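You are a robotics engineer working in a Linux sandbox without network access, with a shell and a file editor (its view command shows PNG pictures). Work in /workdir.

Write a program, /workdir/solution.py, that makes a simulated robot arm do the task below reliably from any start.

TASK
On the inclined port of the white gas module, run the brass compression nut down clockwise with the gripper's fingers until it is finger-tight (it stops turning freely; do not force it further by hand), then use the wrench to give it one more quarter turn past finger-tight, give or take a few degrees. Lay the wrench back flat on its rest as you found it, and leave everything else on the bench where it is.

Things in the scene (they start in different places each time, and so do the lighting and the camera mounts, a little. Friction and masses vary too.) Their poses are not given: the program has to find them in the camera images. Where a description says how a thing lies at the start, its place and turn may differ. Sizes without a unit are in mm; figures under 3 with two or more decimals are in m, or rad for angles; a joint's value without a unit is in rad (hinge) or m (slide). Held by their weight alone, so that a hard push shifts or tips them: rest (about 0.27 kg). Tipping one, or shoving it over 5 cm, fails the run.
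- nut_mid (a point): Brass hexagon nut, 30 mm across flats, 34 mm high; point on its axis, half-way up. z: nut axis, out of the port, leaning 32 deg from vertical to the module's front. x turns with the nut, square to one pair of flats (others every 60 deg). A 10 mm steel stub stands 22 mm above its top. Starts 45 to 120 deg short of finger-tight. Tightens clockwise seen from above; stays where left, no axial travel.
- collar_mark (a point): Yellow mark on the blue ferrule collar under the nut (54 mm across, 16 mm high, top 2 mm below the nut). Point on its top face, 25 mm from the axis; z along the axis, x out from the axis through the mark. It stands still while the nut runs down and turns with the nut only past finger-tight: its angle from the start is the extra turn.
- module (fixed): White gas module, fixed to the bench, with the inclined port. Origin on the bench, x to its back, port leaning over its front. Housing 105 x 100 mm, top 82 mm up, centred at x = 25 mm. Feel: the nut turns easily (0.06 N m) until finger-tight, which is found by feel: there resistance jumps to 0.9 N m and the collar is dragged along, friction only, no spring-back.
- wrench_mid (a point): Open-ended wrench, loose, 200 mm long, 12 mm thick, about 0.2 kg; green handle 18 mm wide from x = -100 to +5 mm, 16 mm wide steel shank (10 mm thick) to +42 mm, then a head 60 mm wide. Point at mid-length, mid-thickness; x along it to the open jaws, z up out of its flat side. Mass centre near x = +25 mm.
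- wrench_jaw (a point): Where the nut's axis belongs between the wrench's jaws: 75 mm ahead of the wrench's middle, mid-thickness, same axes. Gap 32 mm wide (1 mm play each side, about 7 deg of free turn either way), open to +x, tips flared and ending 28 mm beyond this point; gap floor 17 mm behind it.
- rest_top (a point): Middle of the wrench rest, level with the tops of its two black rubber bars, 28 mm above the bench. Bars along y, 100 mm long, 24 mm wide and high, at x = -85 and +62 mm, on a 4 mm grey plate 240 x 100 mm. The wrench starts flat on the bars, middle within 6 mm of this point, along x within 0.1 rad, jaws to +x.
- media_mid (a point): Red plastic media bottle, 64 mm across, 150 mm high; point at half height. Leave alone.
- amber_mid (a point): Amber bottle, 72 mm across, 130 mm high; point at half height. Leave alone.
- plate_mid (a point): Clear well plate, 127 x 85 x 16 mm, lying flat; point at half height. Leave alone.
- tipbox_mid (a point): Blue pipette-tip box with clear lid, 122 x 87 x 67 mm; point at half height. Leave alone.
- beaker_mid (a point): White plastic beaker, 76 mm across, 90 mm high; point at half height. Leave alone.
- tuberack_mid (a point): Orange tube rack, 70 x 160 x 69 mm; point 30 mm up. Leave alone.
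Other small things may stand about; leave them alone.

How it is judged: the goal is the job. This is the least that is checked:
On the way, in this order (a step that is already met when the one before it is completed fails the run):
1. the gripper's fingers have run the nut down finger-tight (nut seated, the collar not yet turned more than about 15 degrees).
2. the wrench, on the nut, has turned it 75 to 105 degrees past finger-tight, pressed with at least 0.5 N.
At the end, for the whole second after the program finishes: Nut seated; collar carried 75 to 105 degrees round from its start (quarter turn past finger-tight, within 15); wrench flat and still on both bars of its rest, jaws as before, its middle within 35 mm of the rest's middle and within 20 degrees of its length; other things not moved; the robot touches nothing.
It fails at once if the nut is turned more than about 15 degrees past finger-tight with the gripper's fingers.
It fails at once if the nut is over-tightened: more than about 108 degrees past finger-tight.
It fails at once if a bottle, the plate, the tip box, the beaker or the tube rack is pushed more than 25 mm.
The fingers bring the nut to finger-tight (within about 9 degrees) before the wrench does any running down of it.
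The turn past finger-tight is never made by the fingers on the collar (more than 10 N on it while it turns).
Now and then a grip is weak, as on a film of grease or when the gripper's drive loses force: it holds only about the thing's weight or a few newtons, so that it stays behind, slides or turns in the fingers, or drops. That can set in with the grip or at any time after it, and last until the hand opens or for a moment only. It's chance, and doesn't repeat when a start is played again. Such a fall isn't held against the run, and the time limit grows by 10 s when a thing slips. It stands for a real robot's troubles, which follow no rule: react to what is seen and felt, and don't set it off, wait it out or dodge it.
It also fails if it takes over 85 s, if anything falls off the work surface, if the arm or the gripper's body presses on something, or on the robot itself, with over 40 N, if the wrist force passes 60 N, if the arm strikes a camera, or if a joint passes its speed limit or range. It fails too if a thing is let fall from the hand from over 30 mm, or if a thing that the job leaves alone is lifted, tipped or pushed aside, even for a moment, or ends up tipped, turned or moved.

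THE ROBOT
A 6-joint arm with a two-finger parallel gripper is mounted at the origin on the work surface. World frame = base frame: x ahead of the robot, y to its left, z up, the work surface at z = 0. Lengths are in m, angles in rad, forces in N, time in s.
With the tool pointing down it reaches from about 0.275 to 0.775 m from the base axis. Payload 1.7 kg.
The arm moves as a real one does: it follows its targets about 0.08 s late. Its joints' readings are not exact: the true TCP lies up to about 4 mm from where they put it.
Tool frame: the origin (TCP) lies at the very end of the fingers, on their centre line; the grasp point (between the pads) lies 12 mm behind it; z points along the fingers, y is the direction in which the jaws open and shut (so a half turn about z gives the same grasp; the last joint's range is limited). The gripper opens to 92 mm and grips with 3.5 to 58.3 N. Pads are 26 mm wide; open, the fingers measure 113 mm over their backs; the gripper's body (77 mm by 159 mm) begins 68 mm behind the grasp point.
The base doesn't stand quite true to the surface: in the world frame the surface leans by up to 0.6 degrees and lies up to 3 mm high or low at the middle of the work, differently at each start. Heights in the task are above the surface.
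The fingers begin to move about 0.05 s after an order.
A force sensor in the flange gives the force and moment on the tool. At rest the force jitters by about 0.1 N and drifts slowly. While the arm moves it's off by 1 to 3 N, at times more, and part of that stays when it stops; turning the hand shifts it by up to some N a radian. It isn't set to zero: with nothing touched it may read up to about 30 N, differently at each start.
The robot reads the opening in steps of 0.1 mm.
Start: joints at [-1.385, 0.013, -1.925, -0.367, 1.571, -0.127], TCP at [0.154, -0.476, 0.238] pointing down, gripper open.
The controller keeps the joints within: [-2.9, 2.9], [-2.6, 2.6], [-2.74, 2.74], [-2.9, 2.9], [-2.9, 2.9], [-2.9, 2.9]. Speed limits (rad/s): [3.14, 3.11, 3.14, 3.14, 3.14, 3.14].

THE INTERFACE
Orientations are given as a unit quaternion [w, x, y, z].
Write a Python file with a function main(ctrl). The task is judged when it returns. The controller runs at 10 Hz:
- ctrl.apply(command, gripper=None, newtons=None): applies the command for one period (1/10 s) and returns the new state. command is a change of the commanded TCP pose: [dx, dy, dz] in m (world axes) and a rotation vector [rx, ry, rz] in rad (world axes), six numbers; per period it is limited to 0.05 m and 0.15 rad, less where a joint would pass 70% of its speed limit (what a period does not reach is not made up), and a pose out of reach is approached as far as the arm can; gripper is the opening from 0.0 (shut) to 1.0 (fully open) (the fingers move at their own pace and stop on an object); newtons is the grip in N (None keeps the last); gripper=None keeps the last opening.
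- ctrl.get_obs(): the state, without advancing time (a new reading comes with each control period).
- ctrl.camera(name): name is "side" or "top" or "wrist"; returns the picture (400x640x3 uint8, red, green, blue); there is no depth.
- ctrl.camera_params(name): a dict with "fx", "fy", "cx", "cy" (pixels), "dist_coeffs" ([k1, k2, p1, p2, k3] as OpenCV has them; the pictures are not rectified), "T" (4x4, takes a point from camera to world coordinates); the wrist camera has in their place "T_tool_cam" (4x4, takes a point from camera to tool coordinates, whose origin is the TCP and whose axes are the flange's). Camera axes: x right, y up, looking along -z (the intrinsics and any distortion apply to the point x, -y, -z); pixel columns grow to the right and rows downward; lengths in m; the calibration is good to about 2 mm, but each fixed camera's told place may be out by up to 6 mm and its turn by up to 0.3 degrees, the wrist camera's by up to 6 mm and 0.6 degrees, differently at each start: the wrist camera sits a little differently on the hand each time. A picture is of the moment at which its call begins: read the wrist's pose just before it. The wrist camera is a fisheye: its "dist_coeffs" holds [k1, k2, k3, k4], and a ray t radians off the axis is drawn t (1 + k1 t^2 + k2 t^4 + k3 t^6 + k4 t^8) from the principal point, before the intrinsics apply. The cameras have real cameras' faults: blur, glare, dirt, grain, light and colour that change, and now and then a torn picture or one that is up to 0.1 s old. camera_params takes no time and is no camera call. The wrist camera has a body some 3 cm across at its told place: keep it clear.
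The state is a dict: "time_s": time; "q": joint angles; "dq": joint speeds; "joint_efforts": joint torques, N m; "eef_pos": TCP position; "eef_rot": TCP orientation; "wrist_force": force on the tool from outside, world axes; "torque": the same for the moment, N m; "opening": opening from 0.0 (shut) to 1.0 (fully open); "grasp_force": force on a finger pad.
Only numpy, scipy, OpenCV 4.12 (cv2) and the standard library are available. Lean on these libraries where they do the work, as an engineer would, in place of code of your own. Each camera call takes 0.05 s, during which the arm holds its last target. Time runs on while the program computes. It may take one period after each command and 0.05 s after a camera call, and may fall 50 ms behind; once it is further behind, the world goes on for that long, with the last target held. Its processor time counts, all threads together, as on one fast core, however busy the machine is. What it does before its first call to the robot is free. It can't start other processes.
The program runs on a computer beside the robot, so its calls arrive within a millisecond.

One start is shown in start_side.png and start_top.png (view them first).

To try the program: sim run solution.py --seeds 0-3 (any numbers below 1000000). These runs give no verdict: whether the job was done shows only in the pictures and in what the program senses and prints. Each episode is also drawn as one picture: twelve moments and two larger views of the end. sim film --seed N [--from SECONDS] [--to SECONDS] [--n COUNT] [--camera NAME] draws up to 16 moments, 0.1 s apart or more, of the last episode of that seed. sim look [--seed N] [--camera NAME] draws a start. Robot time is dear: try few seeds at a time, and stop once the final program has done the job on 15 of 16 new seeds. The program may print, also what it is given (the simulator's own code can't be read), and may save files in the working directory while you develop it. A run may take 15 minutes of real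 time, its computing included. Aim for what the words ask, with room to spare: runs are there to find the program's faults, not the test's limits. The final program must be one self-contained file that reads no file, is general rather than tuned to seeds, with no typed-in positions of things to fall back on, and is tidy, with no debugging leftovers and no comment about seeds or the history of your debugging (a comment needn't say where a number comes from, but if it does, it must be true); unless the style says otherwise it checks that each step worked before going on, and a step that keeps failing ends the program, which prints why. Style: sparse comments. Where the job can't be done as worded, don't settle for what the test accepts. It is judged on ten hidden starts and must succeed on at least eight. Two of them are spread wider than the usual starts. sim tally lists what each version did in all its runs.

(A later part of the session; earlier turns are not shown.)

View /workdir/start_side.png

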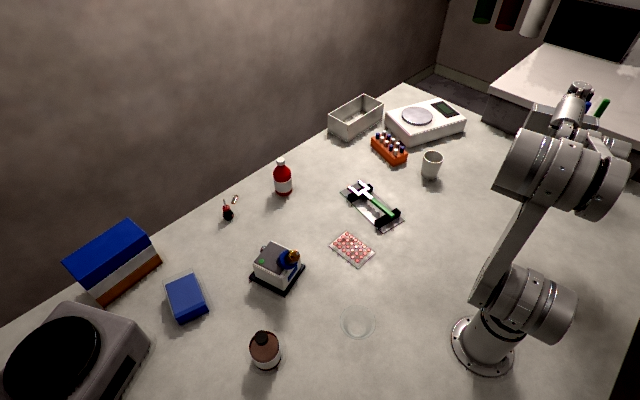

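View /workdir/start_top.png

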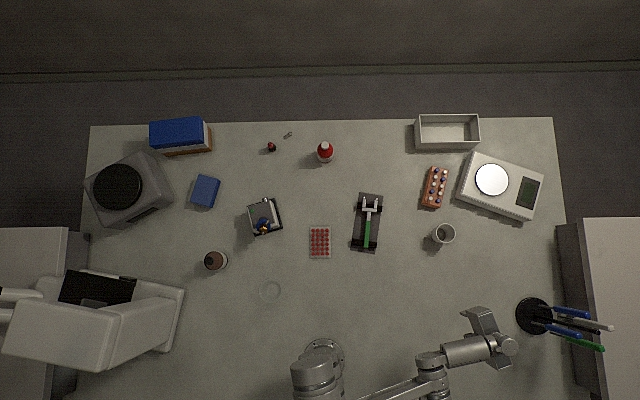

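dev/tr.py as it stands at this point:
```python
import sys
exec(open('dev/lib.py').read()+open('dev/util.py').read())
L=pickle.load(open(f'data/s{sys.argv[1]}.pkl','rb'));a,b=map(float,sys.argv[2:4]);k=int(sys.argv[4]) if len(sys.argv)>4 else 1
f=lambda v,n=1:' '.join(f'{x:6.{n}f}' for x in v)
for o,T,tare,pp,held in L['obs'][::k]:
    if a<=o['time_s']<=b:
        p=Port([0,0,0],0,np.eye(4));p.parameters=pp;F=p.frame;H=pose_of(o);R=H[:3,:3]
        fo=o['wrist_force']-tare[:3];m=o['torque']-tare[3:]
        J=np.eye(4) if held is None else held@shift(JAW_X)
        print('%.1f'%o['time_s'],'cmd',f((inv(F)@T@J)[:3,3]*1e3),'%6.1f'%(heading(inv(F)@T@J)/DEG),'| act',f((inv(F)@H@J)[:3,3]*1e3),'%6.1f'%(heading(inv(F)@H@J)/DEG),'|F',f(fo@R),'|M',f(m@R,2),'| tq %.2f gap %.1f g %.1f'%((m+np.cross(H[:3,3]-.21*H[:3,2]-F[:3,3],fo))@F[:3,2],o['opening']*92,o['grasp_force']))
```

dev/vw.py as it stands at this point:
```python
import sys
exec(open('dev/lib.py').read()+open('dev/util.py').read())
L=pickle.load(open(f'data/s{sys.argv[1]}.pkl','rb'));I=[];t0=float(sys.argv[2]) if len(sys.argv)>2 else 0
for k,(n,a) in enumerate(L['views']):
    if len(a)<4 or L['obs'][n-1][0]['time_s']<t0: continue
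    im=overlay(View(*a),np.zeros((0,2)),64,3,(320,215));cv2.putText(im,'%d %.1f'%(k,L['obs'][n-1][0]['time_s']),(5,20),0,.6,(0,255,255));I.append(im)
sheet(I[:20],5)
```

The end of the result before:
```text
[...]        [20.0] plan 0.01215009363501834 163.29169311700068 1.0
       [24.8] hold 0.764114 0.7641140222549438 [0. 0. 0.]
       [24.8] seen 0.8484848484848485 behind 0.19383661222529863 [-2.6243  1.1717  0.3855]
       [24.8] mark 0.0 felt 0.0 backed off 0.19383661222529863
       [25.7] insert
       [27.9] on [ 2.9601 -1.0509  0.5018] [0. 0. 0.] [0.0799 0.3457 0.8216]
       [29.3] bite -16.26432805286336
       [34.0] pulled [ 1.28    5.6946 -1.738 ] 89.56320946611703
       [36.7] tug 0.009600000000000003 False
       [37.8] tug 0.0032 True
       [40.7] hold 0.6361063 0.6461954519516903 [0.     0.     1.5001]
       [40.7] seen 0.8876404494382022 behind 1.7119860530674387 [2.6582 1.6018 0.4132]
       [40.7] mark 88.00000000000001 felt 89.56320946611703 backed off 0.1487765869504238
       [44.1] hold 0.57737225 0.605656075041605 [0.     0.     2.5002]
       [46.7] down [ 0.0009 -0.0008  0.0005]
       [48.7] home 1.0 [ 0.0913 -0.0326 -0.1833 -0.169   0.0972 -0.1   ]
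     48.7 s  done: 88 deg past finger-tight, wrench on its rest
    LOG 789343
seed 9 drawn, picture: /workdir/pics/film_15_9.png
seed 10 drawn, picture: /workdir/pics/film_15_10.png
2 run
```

```bash
cd /workdir; python3 dev/tr.py 9 27 33 4; python3 dev/tr.py 9 33 37.3; echo; python3 dev/tr.py 10 34 40.7 2; python3 dev/vw.py 9 17
```

View /workdir/data/m.png

```text
27.0 cmd   -2.5   -1.6   -0.0   33.3 | act   -2.2   -1.9    0.5   33.3 |F   -1.9   -0.3    0.4 |M   0.15  -0.42   0.09 | tq -0.11 gap 15.6 g 58.0
27.4 cmd   -2.6   -1.5   -0.0   29.3 | act   -2.4   -1.6    0.3   30.0 |F   -0.4    1.3    1.3 |M   0.11  -0.30   0.07 | tq -0.00 gap 15.6 g 58.0
27.8 cmd   -2.7   -1.3   -0.0   25.3 | act   -2.6   -1.6    0.5   26.0 |F   -0.5    0.1    0.9 |M   0.16  -0.27   0.04 | tq -0.03 gap 15.6 g 58.0
28.2 cmd   -2.8   -1.1   -0.0   21.3 | act   -2.3   -1.7    0.8   22.0 |F   -0.2    2.1    0.7 |M  -0.17  -0.24  -0.19 | tq 0.31 gap 15.7 g 58.0
28.6 cmd   -2.7   -1.1   -0.0   16.3 | act   -1.8   -1.8    0.9   17.7 |F    0.5    4.3    1.3 |M  -0.67  -0.09  -0.54 | tq 0.77 gap 15.7 g 58.0
29.0 cmd   -2.5   -1.6   -0.1    8.3 | act   -1.7   -2.0    0.9    9.8 |F    0.0    4.7   -0.4 |M  -0.57  -0.10  -0.73 | tq 0.98 gap 15.7 g 58.1
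29.4 cmd   -2.4   -1.7   -0.1    0.3 | act   -1.8   -2.1    0.8    1.8 |F    1.2    2.8   -0.0 |M  -0.49  -0.14  -0.76 | tq 0.92 gap 15.7 g 58.1
29.8 cmd   -2.4   -1.8    0.0   -7.7 | act   -2.0   -2.2    0.8   -6.2 |F   -0.1    3.0   -1.2 |M  -0.46  -0.19  -0.80 | tq 0.96 gap 15.7 g 58.1
30.2 cmd   -2.3   -1.6    0.1  -15.7 | act   -2.1   -2.0    0.8  -14.2 |F    0.9    3.2   -0.5 |M  -0.58  -0.20  -0.77 | tq 0.95 gap 15.7 g 58.0
30.6 cmd   -2.2   -1.7    0.2  -23.7 | act   -2.2   -2.0    0.7  -22.2 |F    1.2    3.2   -0.3 |M  -0.58  -0.21  -0.81 | tq 0.98 gap 15.7 g 58.0
31.0 cmd   -2.1   -1.6    0.3  -31.7 | act   -2.3   -1.9    0.7  -30.3 |F   -0.1    3.0   -0.7 |M  -0.64  -0.26  -0.81 | tq 0.97 gap 15.7 g 58.0
31.4 cmd   -2.0   -1.5    0.3  -39.7 | act   -2.4   -1.8    0.6  -38.3 |F   -0.9    3.4   -1.8 |M  -0.70  -0.24  -0.81 | tq 0.98 gap 15.7 g 58.0
31.8 cmd   -2.0   -1.5    0.4  -47.7 | act   -2.5   -1.6    0.7  -46.3 |F   -0.3    3.5   -1.0 |M  -0.75  -0.17  -0.82 | tq 1.00 gap 15.7 g 58.0
32.2 cmd   -2.0   -1.5    0.5  -55.7 | act   -2.6   -1.5    0.6  -54.3 |F   -0.1    3.2   -0.7 |M  -0.77  -0.12  -0.81 | tq 0.98 gap 15.7 g 58.0
32.6 cmd   -1.8   -1.8    0.5  -63.7 | act   -2.9   -1.0    1.0  -62.3 |F    0.8    2.4    0.2 |M  -0.70   0.18  -0.83 | tq 0.96 gap 15.7 g 58.0
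33.0 cmd   -1.5   -1.9    0.5  -71.7 | act   -2.9   -0.9    0.7  -70.3 |F    1.2    2.1   -0.4 |M  -0.73   0.04  -0.82 | tq 0.93 gap 15.7 g 58.0
33.1 cmd   -1.5   -1.9    0.5  -73.1 | act   -2.8   -0.8    0.7  -72.1 |F    0.9    3.5   -0.8 |M  -0.75   0.01  -0.81 | tq 0.99 gap 15.7 g 58.0
33.2 cmd   -1.5   -1.9    0.5  -73.9 | act   -2.7   -0.9    0.5  -73.3 |F    0.6    2.9    0.1 |M  -0.83  -0.26  -0.77 | tq 0.93 gap 15.7 g 58.0
33.3 cmd   -1.7   -2.0    0.5  -72.0 | act   -2.2   -0.9    0.4  -73.2 |F   -1.7    4.6   -1.1 |M  -1.12  -0.38  -0.60 | tq 0.83 gap 15.6 g 58.0
33.4 cmd   -2.0   -2.0    0.5  -70.1 | act   -1.2   -0.8    0.5  -71.5 |F   -3.0    8.9   -0.4 |M  -1.97  -0.73   0.01 | tq 0.45 gap 15.7 g 58.0
33.5 cmd   -2.6   -2.0    0.6  -68.3 | act   -0.8   -0.7    0.7  -69.7 |F   -1.8    5.1    0.4 |M  -1.29  -0.55   0.33 | tq -0.07 gap 15.7 g 58.0
33.6 cmd   -2.9   -2.1    0.5  -66.4 | act   -0.7   -0.9    1.2  -67.8 |F   -2.8    4.7    0.6 |M  -1.25  -0.49   0.31 | tq -0.07 gap 15.7 g 58.0
33.7 cmd   -3.3   -2.1    0.5  -64.6 | act   -0.8   -1.0    1.4  -65.9 |F   -1.5    3.6    1.5 |M  -1.12  -0.45   0.27 | tq -0.09 gap 15.7 g 58.0
33.8 cmd   -3.5   -2.1    0.5  -62.7 | act   -0.8   -1.0    1.4  -64.0 |F   -0.9    3.2    0.6 |M  -0.97  -0.46   0.23 | tq -0.07 gap 15.7 g 58.0
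33.9 cmd   -3.7   -2.2    0.4  -60.9 | act   -0.9   -1.0    1.4  -62.1 |F   -0.9    2.3    0.5 |M  -0.88  -0.51   0.20 | tq -0.08 gap 15.7 g 58.0
34.0 cmd   -4.1   -1.5    0.4  -60.9 | act   -1.0   -1.1    1.5  -60.9 |F   -0.5    2.6    1.1 |M  -0.71  -0.22   0.13 | tq 0.01 gap 15.7 g 58.0
34.1 cmd   -4.5   -0.8    0.4  -60.9 | act   -1.2   -1.1    2.0  -60.7 |F    2.8    0.6    1.3 |M  -0.40   0.25   0.07 | tq -0.03 gap 15.7 g 58.0
34.2 cmd   -4.9   -0.1    0.4  -60.9 | act   -1.6   -0.8    2.1  -60.7 |F    4.1   -1.0    1.9 |M  -0.00   0.57  -0.05 | tq 0.00 gap 15.7 g 58.0
34.3 cmd   -5.3    0.6    0.4  -60.9 | act   -2.2   -0.2    2.1  -60.7 |F    5.1   -3.4    1.6 |M   0.36   0.71  -0.15 | tq -0.03 gap 15.6 g 58.0
34.4 cmd   -5.6    1.3    0.4  -60.9 | act   -2.8    0.5    2.0  -60.7 |F    4.7   -4.4    0.9 |M   0.51   0.61  -0.19 | tq -0.04 gap 15.6 g 58.0
34.5 cmd   -3.3   -2.2    0.3  -61.9 | act   -3.1    0.5    1.9  -61.0 |F   -0.4   -5.4   -0.3 |M   0.68  -0.10  -0.38 | tq 0.08 gap 15.7 g 58.0
34.6 cmd   -3.0   -2.1    0.3  -63.0 | act   -2.8   -1.2    1.1  -62.1 |F   -3.3  -10.3   -1.3 |M   1.57  -0.81  -0.62 | tq 0.06 gap 15.7 g 58.0
34.7 cmd   -2.6   -1.6    0.4  -64.1 | act   -2.6   -1.7    1.1  -63.2 |F   -0.4  -10.4   -1.4 |M   1.54  -0.20  -0.61 | tq 0.07 gap 15.6 g 58.0
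34.8 cmd   -2.0   -1.3    0.5  -65.2 | act   -2.5   -1.5    0.8  -64.4 |F    1.0   -8.5   -1.2 |M   1.40   0.00  -0.57 | tq 0.14 gap 15.6 g 58.0
34.9 cmd   -1.5   -1.1    0.6  -66.3 | act   -2.5   -1.4    0.5  -65.5 |F    1.6   -8.0   -1.2 |M   1.25  -0.02  -0.53 | tq 0.12 gap 15.6 g 58.0
35.0 cmd   -1.0   -1.0    0.6  -67.4 | act   -2.4   -1.3    0.4  -66.6 |F    0.4   -6.8   -1.6 |M   1.04  -0.07  -0.47 | tq 0.12 gap 15.6 g 58.0
35.1 cmd   -0.8   -0.9    0.7  -66.5 | act   -2.3   -1.3    0.4  -67.1 |F    0.1   -5.7   -1.8 |M   0.93  -0.10  -0.43 | tq 0.13 gap 15.6 g 58.0
35.2 cmd   -0.5   -0.8    0.8  -65.7 | act   -2.0   -1.2    0.5  -66.5 |F   -0.6   -4.1   -2.0 |M   0.69  -0.17  -0.26 | tq 0.04 gap 15.6 g 58.0
35.3 cmd   -0.4   -0.8    0.9  -64.9 | act   -1.7   -1.1    0.5  -65.6 |F   -0.7   -1.8   -0.9 |M   0.07  -0.21  -0.09 | tq -0.01 gap 15.6 g 58.0
35.4 cmd   -1.1    0.7    0.9  -64.9 | act   -1.4   -1.0    0.5  -65.1 |F    0.0    0.7   -0.4 |M  -0.32  -0.10   0.02 | tq 0.02 gap 15.7 g 58.0
35.5 cmd   -1.8    2.1    0.9  -64.9 | act   -1.6   -0.3    1.0  -65.0 |F    3.3    0.8    0.5 |M  -0.35   0.38   0.04 | tq 0.01 gap 15.7 g 58.0
35.6 cmd   -2.5    3.6    0.9  -64.9 | act   -2.4    1.0    1.5  -65.0 |F    3.5   -0.1    0.4 |M  -0.18   0.48  -0.00 | tq 0.00 gap 15.7 g 58.0
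35.7 cmd   -3.2    5.0    0.9  -64.9 | act   -3.0    2.6    1.7  -64.9 |F    3.7    0.5    0.3 |M  -0.39   0.60   0.05 | tq -0.02 gap 15.7 g 58.0
35.8 cmd   -3.8    6.5    0.9  -64.9 | act   -3.6    4.1    1.8  -64.9 |F    9.4    1.7    0.8 |M  -0.52   1.56   0.09 | tq 0.02 gap 15.7 g 61.6
35.9 cmd   -5.3    9.6    2.8  -64.9 | act   -3.6    4.6    3.2  -64.8 |F   16.5    3.2    2.4 |M  -0.86   3.06   0.11 | tq 0.10 gap 15.7 g 65.4
36.0 cmd   -6.9   12.7    4.6  -64.9 | act   -6.1    8.9    4.0  -64.9 |F    6.1    0.5    1.9 |M  -0.31   1.04  -0.07 | tq 0.12 gap 15.7 g 60.9
36.1 cmd   -8.3   15.8    6.6  -64.9 | act   -7.5   12.2    6.0  -64.9 |F    7.7    0.4    2.1 |M  -0.48   1.11  -0.02 | tq 0.06 gap 15.7 g 60.8
36.2 cmd   -9.8   19.0    8.5  -64.9 | act   -9.1   15.6    7.7  -64.9 |F    1.6    1.7    1.1 |M  -0.52   0.04   0.04 | tq 0.08 gap 15.7 g 60.1
36.3 cmd  -11.3   22.1   10.4  -64.9 | act  -11.2   19.9    8.8  -64.9 |F   -0.2    0.8   -0.2 |M  -0.40  -0.14   0.02 | tq 0.04 gap 15.7 g 60.1
36.4 cmd  -12.8   25.2   12.3  -64.9 | act  -12.5   23.1   10.9  -64.9 |F    1.5    2.1    0.6 |M  -0.58  -0.03   0.08 | tq 0.09 gap 15.7 g 58.8
36.5 cmd  -14.2   28.4   14.2  -64.9 | act  -13.1   26.3   13.1  -64.9 |F    0.3    0.1   -0.2 |M  -0.21  -0.19  -0.05 | tq 0.06 gap 15.7 g 58.3
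36.6 cmd  -15.7   31.5   16.2  -64.9 | act  -14.4   29.4   15.2  -64.9 |F   -0.2    0.4    1.5 |M  -0.25  -0.18  -0.03 | tq 0.06 gap 15.7 g 58.3
36.7 cmd  -17.2   34.6   18.1  -64.9 | act  -15.8   32.6   17.1  -64.9 |F   -0.2    0.2    1.1 |M  -0.25  -0.18  -0.05 | tq 0.07 gap 15.7 g 58.3
36.8 cmd  -18.7   37.8   20.0  -64.9 | act  -17.2   35.8   19.0  -64.9 |F    0.3   -0.0    0.8 |M  -0.24  -0.19  -0.04 | tq 0.03 gap 15.7 g 58.3
36.9 cmd  -20.1   40.9   21.9  -64.9 | act  -18.6   39.0   20.9  -64.8 |F    0.7   -1.0    1.0 |M  -0.25  -0.19  -0.03 | tq -0.07 gap 15.7 g 58.3
37.0 cmd  -21.6   44.0   23.9  -64.9 | act  -20.0   42.2   22.8  -64.8 |F    0.5   -0.3    0.3 |M  -0.25  -0.19  -0.03 | tq -0.00 gap 15.7 g 58.3
37.1 cmd  -23.1   47.2   25.8  -64.9 | act  -21.4   45.4   24.7  -64.8 |F   -0.1   -0.4    0.3 |M  -0.24  -0.18  -0.03 | tq -0.01 gap 15.7 g 58.3
37.2 cmd  -23.1   47.2   25.8  -64.9 | act  -22.5   47.9   26.2  -64.8 |F    0.1    0.1   -0.1 |M  -0.24  -0.23  -0.03 | tq 0.04 gap 15.7 g 58.3

34.1 cmd   -2.4    3.1   -1.5   59.4 | act    1.3   -0.3   -0.1   57.8 |F   -2.7    9.2   -1.2 |M  -1.26  -0.91  -0.40 | tq 0.87 gap 15.7 g 58.0
34.3 cmd   -1.3    2.1   -1.3   63.1 | act    0.6    0.0   -0.2   61.2 |F   -2.1   10.5   -2.9 |M  -1.66  -0.75   0.53 | tq 0.01 gap 15.7 g 58.2
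34.5 cmd   -0.2    1.2   -0.9   66.8 | act    0.8   -0.2   -0.2   65.0 |F   -1.9    8.4   -2.2 |M  -1.15  -0.67   0.38 | tq 0.06 gap 15.7 g 58.1
34.7 cmd    0.6    0.7   -0.7   70.5 | act    0.9   -0.3   -0.1   68.8 |F   -1.2    5.8   -0.5 |M  -0.82  -0.62   0.27 | tq 0.03 gap 15.7 g 58.1
34.9 cmd    0.5   -1.0   -0.6   70.5 | act    1.1   -0.5   -0.0   70.3 |F    0.7    4.2   -0.9 |M  -0.50  -0.33   0.15 | tq 0.07 gap 15.7 g 58.0
35.1 cmd    0.1   -2.5   -0.6   70.5 | act    1.0   -0.8    0.3   70.4 |F    7.4    4.3    2.8 |M  -0.44   0.86   0.12 | tq 0.11 gap 15.7 g 58.0
35.3 cmd   -0.0   -4.2   -0.9   70.5 | act    0.9   -1.1    0.5   70.5 |F   13.8    4.4    4.9 |M  -0.53   1.92   0.15 | tq 0.10 gap 15.7 g 58.0
35.5 cmd   -0.2   -5.8   -1.4   70.5 | act    0.8   -1.4    0.8   70.6 |F   20.0    3.8    8.8 |M  -0.40   2.83   0.10 | tq 0.13 gap 15.7 g 58.0
35.7 cmd   -0.1   -6.7   -2.5   70.5 | act    1.0   -1.7    1.1   70.6 |F   22.5    2.5   11.5 |M  -0.03   3.23  -0.13 | tq 0.30 gap 15.6 g 58.0
35.9 cmd    0.2   -6.8   -3.8   70.5 | act    0.9   -1.7    0.9   70.7 |F   23.2    3.1    8.8 |M  -0.12   3.49  -0.10 | tq 0.30 gap 15.6 g 58.0
36.1 cmd    0.1   -7.6   -4.4   70.5 | act    1.1   -1.7    0.4   70.7 |F   21.2    0.4    3.9 |M   0.36   3.27  -0.16 | tq 0.23 gap 15.6 g 58.0
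36.3 cmd   -0.2   -8.4   -4.7   70.5 | act    1.2   -1.8    0.4   70.7 |F   21.5   -2.2    4.0 |M   0.83   3.40  -0.26 | tq 0.19 gap 15.6 g 58.0
36.5 cmd   -0.6   -9.1   -5.0   70.5 | act    1.2   -2.0    0.5   70.7 |F   24.0   -0.9    5.4 |M   0.62   3.89  -0.30 | tq 0.30 gap 15.6 g 58.0
36.7 cmd   -0.6   -9.1   -5.3   70.5 | act    1.1   -2.0    0.4   70.7 |F   24.6   -0.1    4.1 |M   0.42   4.03  -0.25 | tq 0.30 gap 15.6 g 58.0
36.9 cmd    3.0    2.0   -5.1   72.2 | act    3.0    0.9   -3.4   71.6 |F    2.6   -4.9    1.7 |M   1.01  -0.05  -0.41 | tq 0.17 gap 15.6 g 57.9
37.1 cmd    2.9    2.3   -5.2   73.9 | act    2.8    1.5   -4.0   73.3 |F    0.5   -2.2    0.2 |M   0.79  -0.30  -0.26 | tq 0.16 gap 15.6 g 57.9
37.3 cmd    2.9    2.2   -5.1   75.7 | act    2.7    2.2   -4.4   75.1 |F   -5.0   -2.2   -3.3 |M   0.64  -1.26  -0.17 | tq 0.06 gap 15.6 g 57.9
37.5 cmd    2.5    1.2   -4.9   76.5 | act    2.4    1.9   -4.7   76.5 |F   -1.5   -1.0   -1.4 |M   0.50  -0.55  -0.18 | tq 0.12 gap 15.6 g 57.9
37.7 cmd    2.2   -0.3   -4.9   76.5 | act    2.7    1.0   -5.1   76.6 |F    1.3   -1.8   -0.3 |M   0.60  -0.17  -0.22 | tq 0.13 gap 15.6 g 57.9
37.9 cmd    2.6    2.0   -4.9   74.4 | act    2.4   -1.0   -5.4   75.8 |F   -0.2   -4.6   -0.4 |M   1.19  -0.54  -0.46 | tq 0.22 gap 15.7 g 57.9
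38.1 cmd    1.9    2.2   -5.0   70.3 | act    3.2   -0.3   -5.2   71.7 |F   -1.9   -5.6    0.3 |M   1.43  -0.68  -0.53 | tq 0.23 gap 15.6 g 58.0
38.3 cmd    1.1    2.2   -5.0   66.1 | act    2.6   -0.7   -5.4   67.5 |F   -3.1   -5.9    0.2 |M   1.30  -0.98  -0.49 | tq 0.18 gap 15.6 g 58.0
38.5 cmd    0.6    2.1   -5.0   64.8 | act    2.2   -0.6   -5.1   64.4 |F   -1.5   -2.4    1.8 |M   0.70  -0.76  -0.43 | tq 0.31 gap 15.6 g 58.0
38.7 cmd    0.6    2.1   -5.1   66.5 | act    1.6   -0.3   -5.0   65.7 |F   -3.0    3.4    4.2 |M  -0.25  -0.93   0.09 | tq 0.08 gap 15.7 g 57.9
38.9 cmd   -0.4   -1.0   -5.4   66.5 | act    2.0    0.5   -3.7   66.5 |F   -0.3    2.6    2.4 |M  -0.10  -0.65  -0.02 | tq 0.15 gap 15.7 g 57.9
39.1 cmd   -1.4   -4.0   -5.6   66.5 | act    1.4   -0.7   -2.6   66.5 |F    3.4    4.4    0.3 |M  -0.49   0.13   0.01 | tq 0.23 gap 15.7 g 57.9
39.3 cmd   -3.2   -8.8   -3.7   66.5 | act   -0.5   -4.5   -3.1   66.6 |F    5.3    5.9   -0.7 |M  -0.94   0.55   0.12 | tq 0.22 gap 15.7 g 58.0
39.5 cmd   -5.3  -15.4    0.1   66.5 | act   -4.2  -12.3   -1.6   66.5 |F    5.2    7.0    2.0 |M  -1.02   0.40   0.23 | tq 0.23 gap 15.7 g 58.0
39.7 cmd   -7.5  -22.0    3.8   66.5 | act   -7.1  -19.1    1.7   66.6 |F    3.4    4.8    1.7 |M  -0.69   0.19   0.18 | tq 0.17 gap 15.7 g 58.0
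39.9 cmd  -10.1  -28.4    7.6   66.5 | act  -11.6  -25.8    5.0   66.7 |F    0.1   -1.2   -0.2 |M   0.40  -0.37  -0.16 | tq 0.06 gap 15.6 g 57.9
40.1 cmd  -12.8  -34.8   11.5   66.5 | act  -12.1  -32.6   10.2   66.6 |F    0.2    0.4   -0.2 |M   0.43  -0.34  -0.17 | tq 0.21 gap 15.6 g 57.9
40.3 cmd  -15.6  -41.1   15.3   66.5 | act  -14.5  -39.2   14.3   66.5 |F    1.1   -0.2    0.2 |M   0.41  -0.36  -0.16 | tq 0.14 gap 15.6 g 57.9
40.5 cmd  -18.3  -47.5   19.2   66.5 | act  -17.1  -45.6   18.2   66.5 |F    0.3   -0.6   -0.5 |M   0.41  -0.37  -0.16 | tq 0.10 gap 15.6 g 57.9
40.7 cmd  -18.3  -47.5   19.2   66.5 | act  -18.3  -48.1   19.8   66.5 |F    0.9   -0.6   -1.0 |M   0.39  -0.38  -0.17 | tq 0.12 gap 15.6 g 57.9
```

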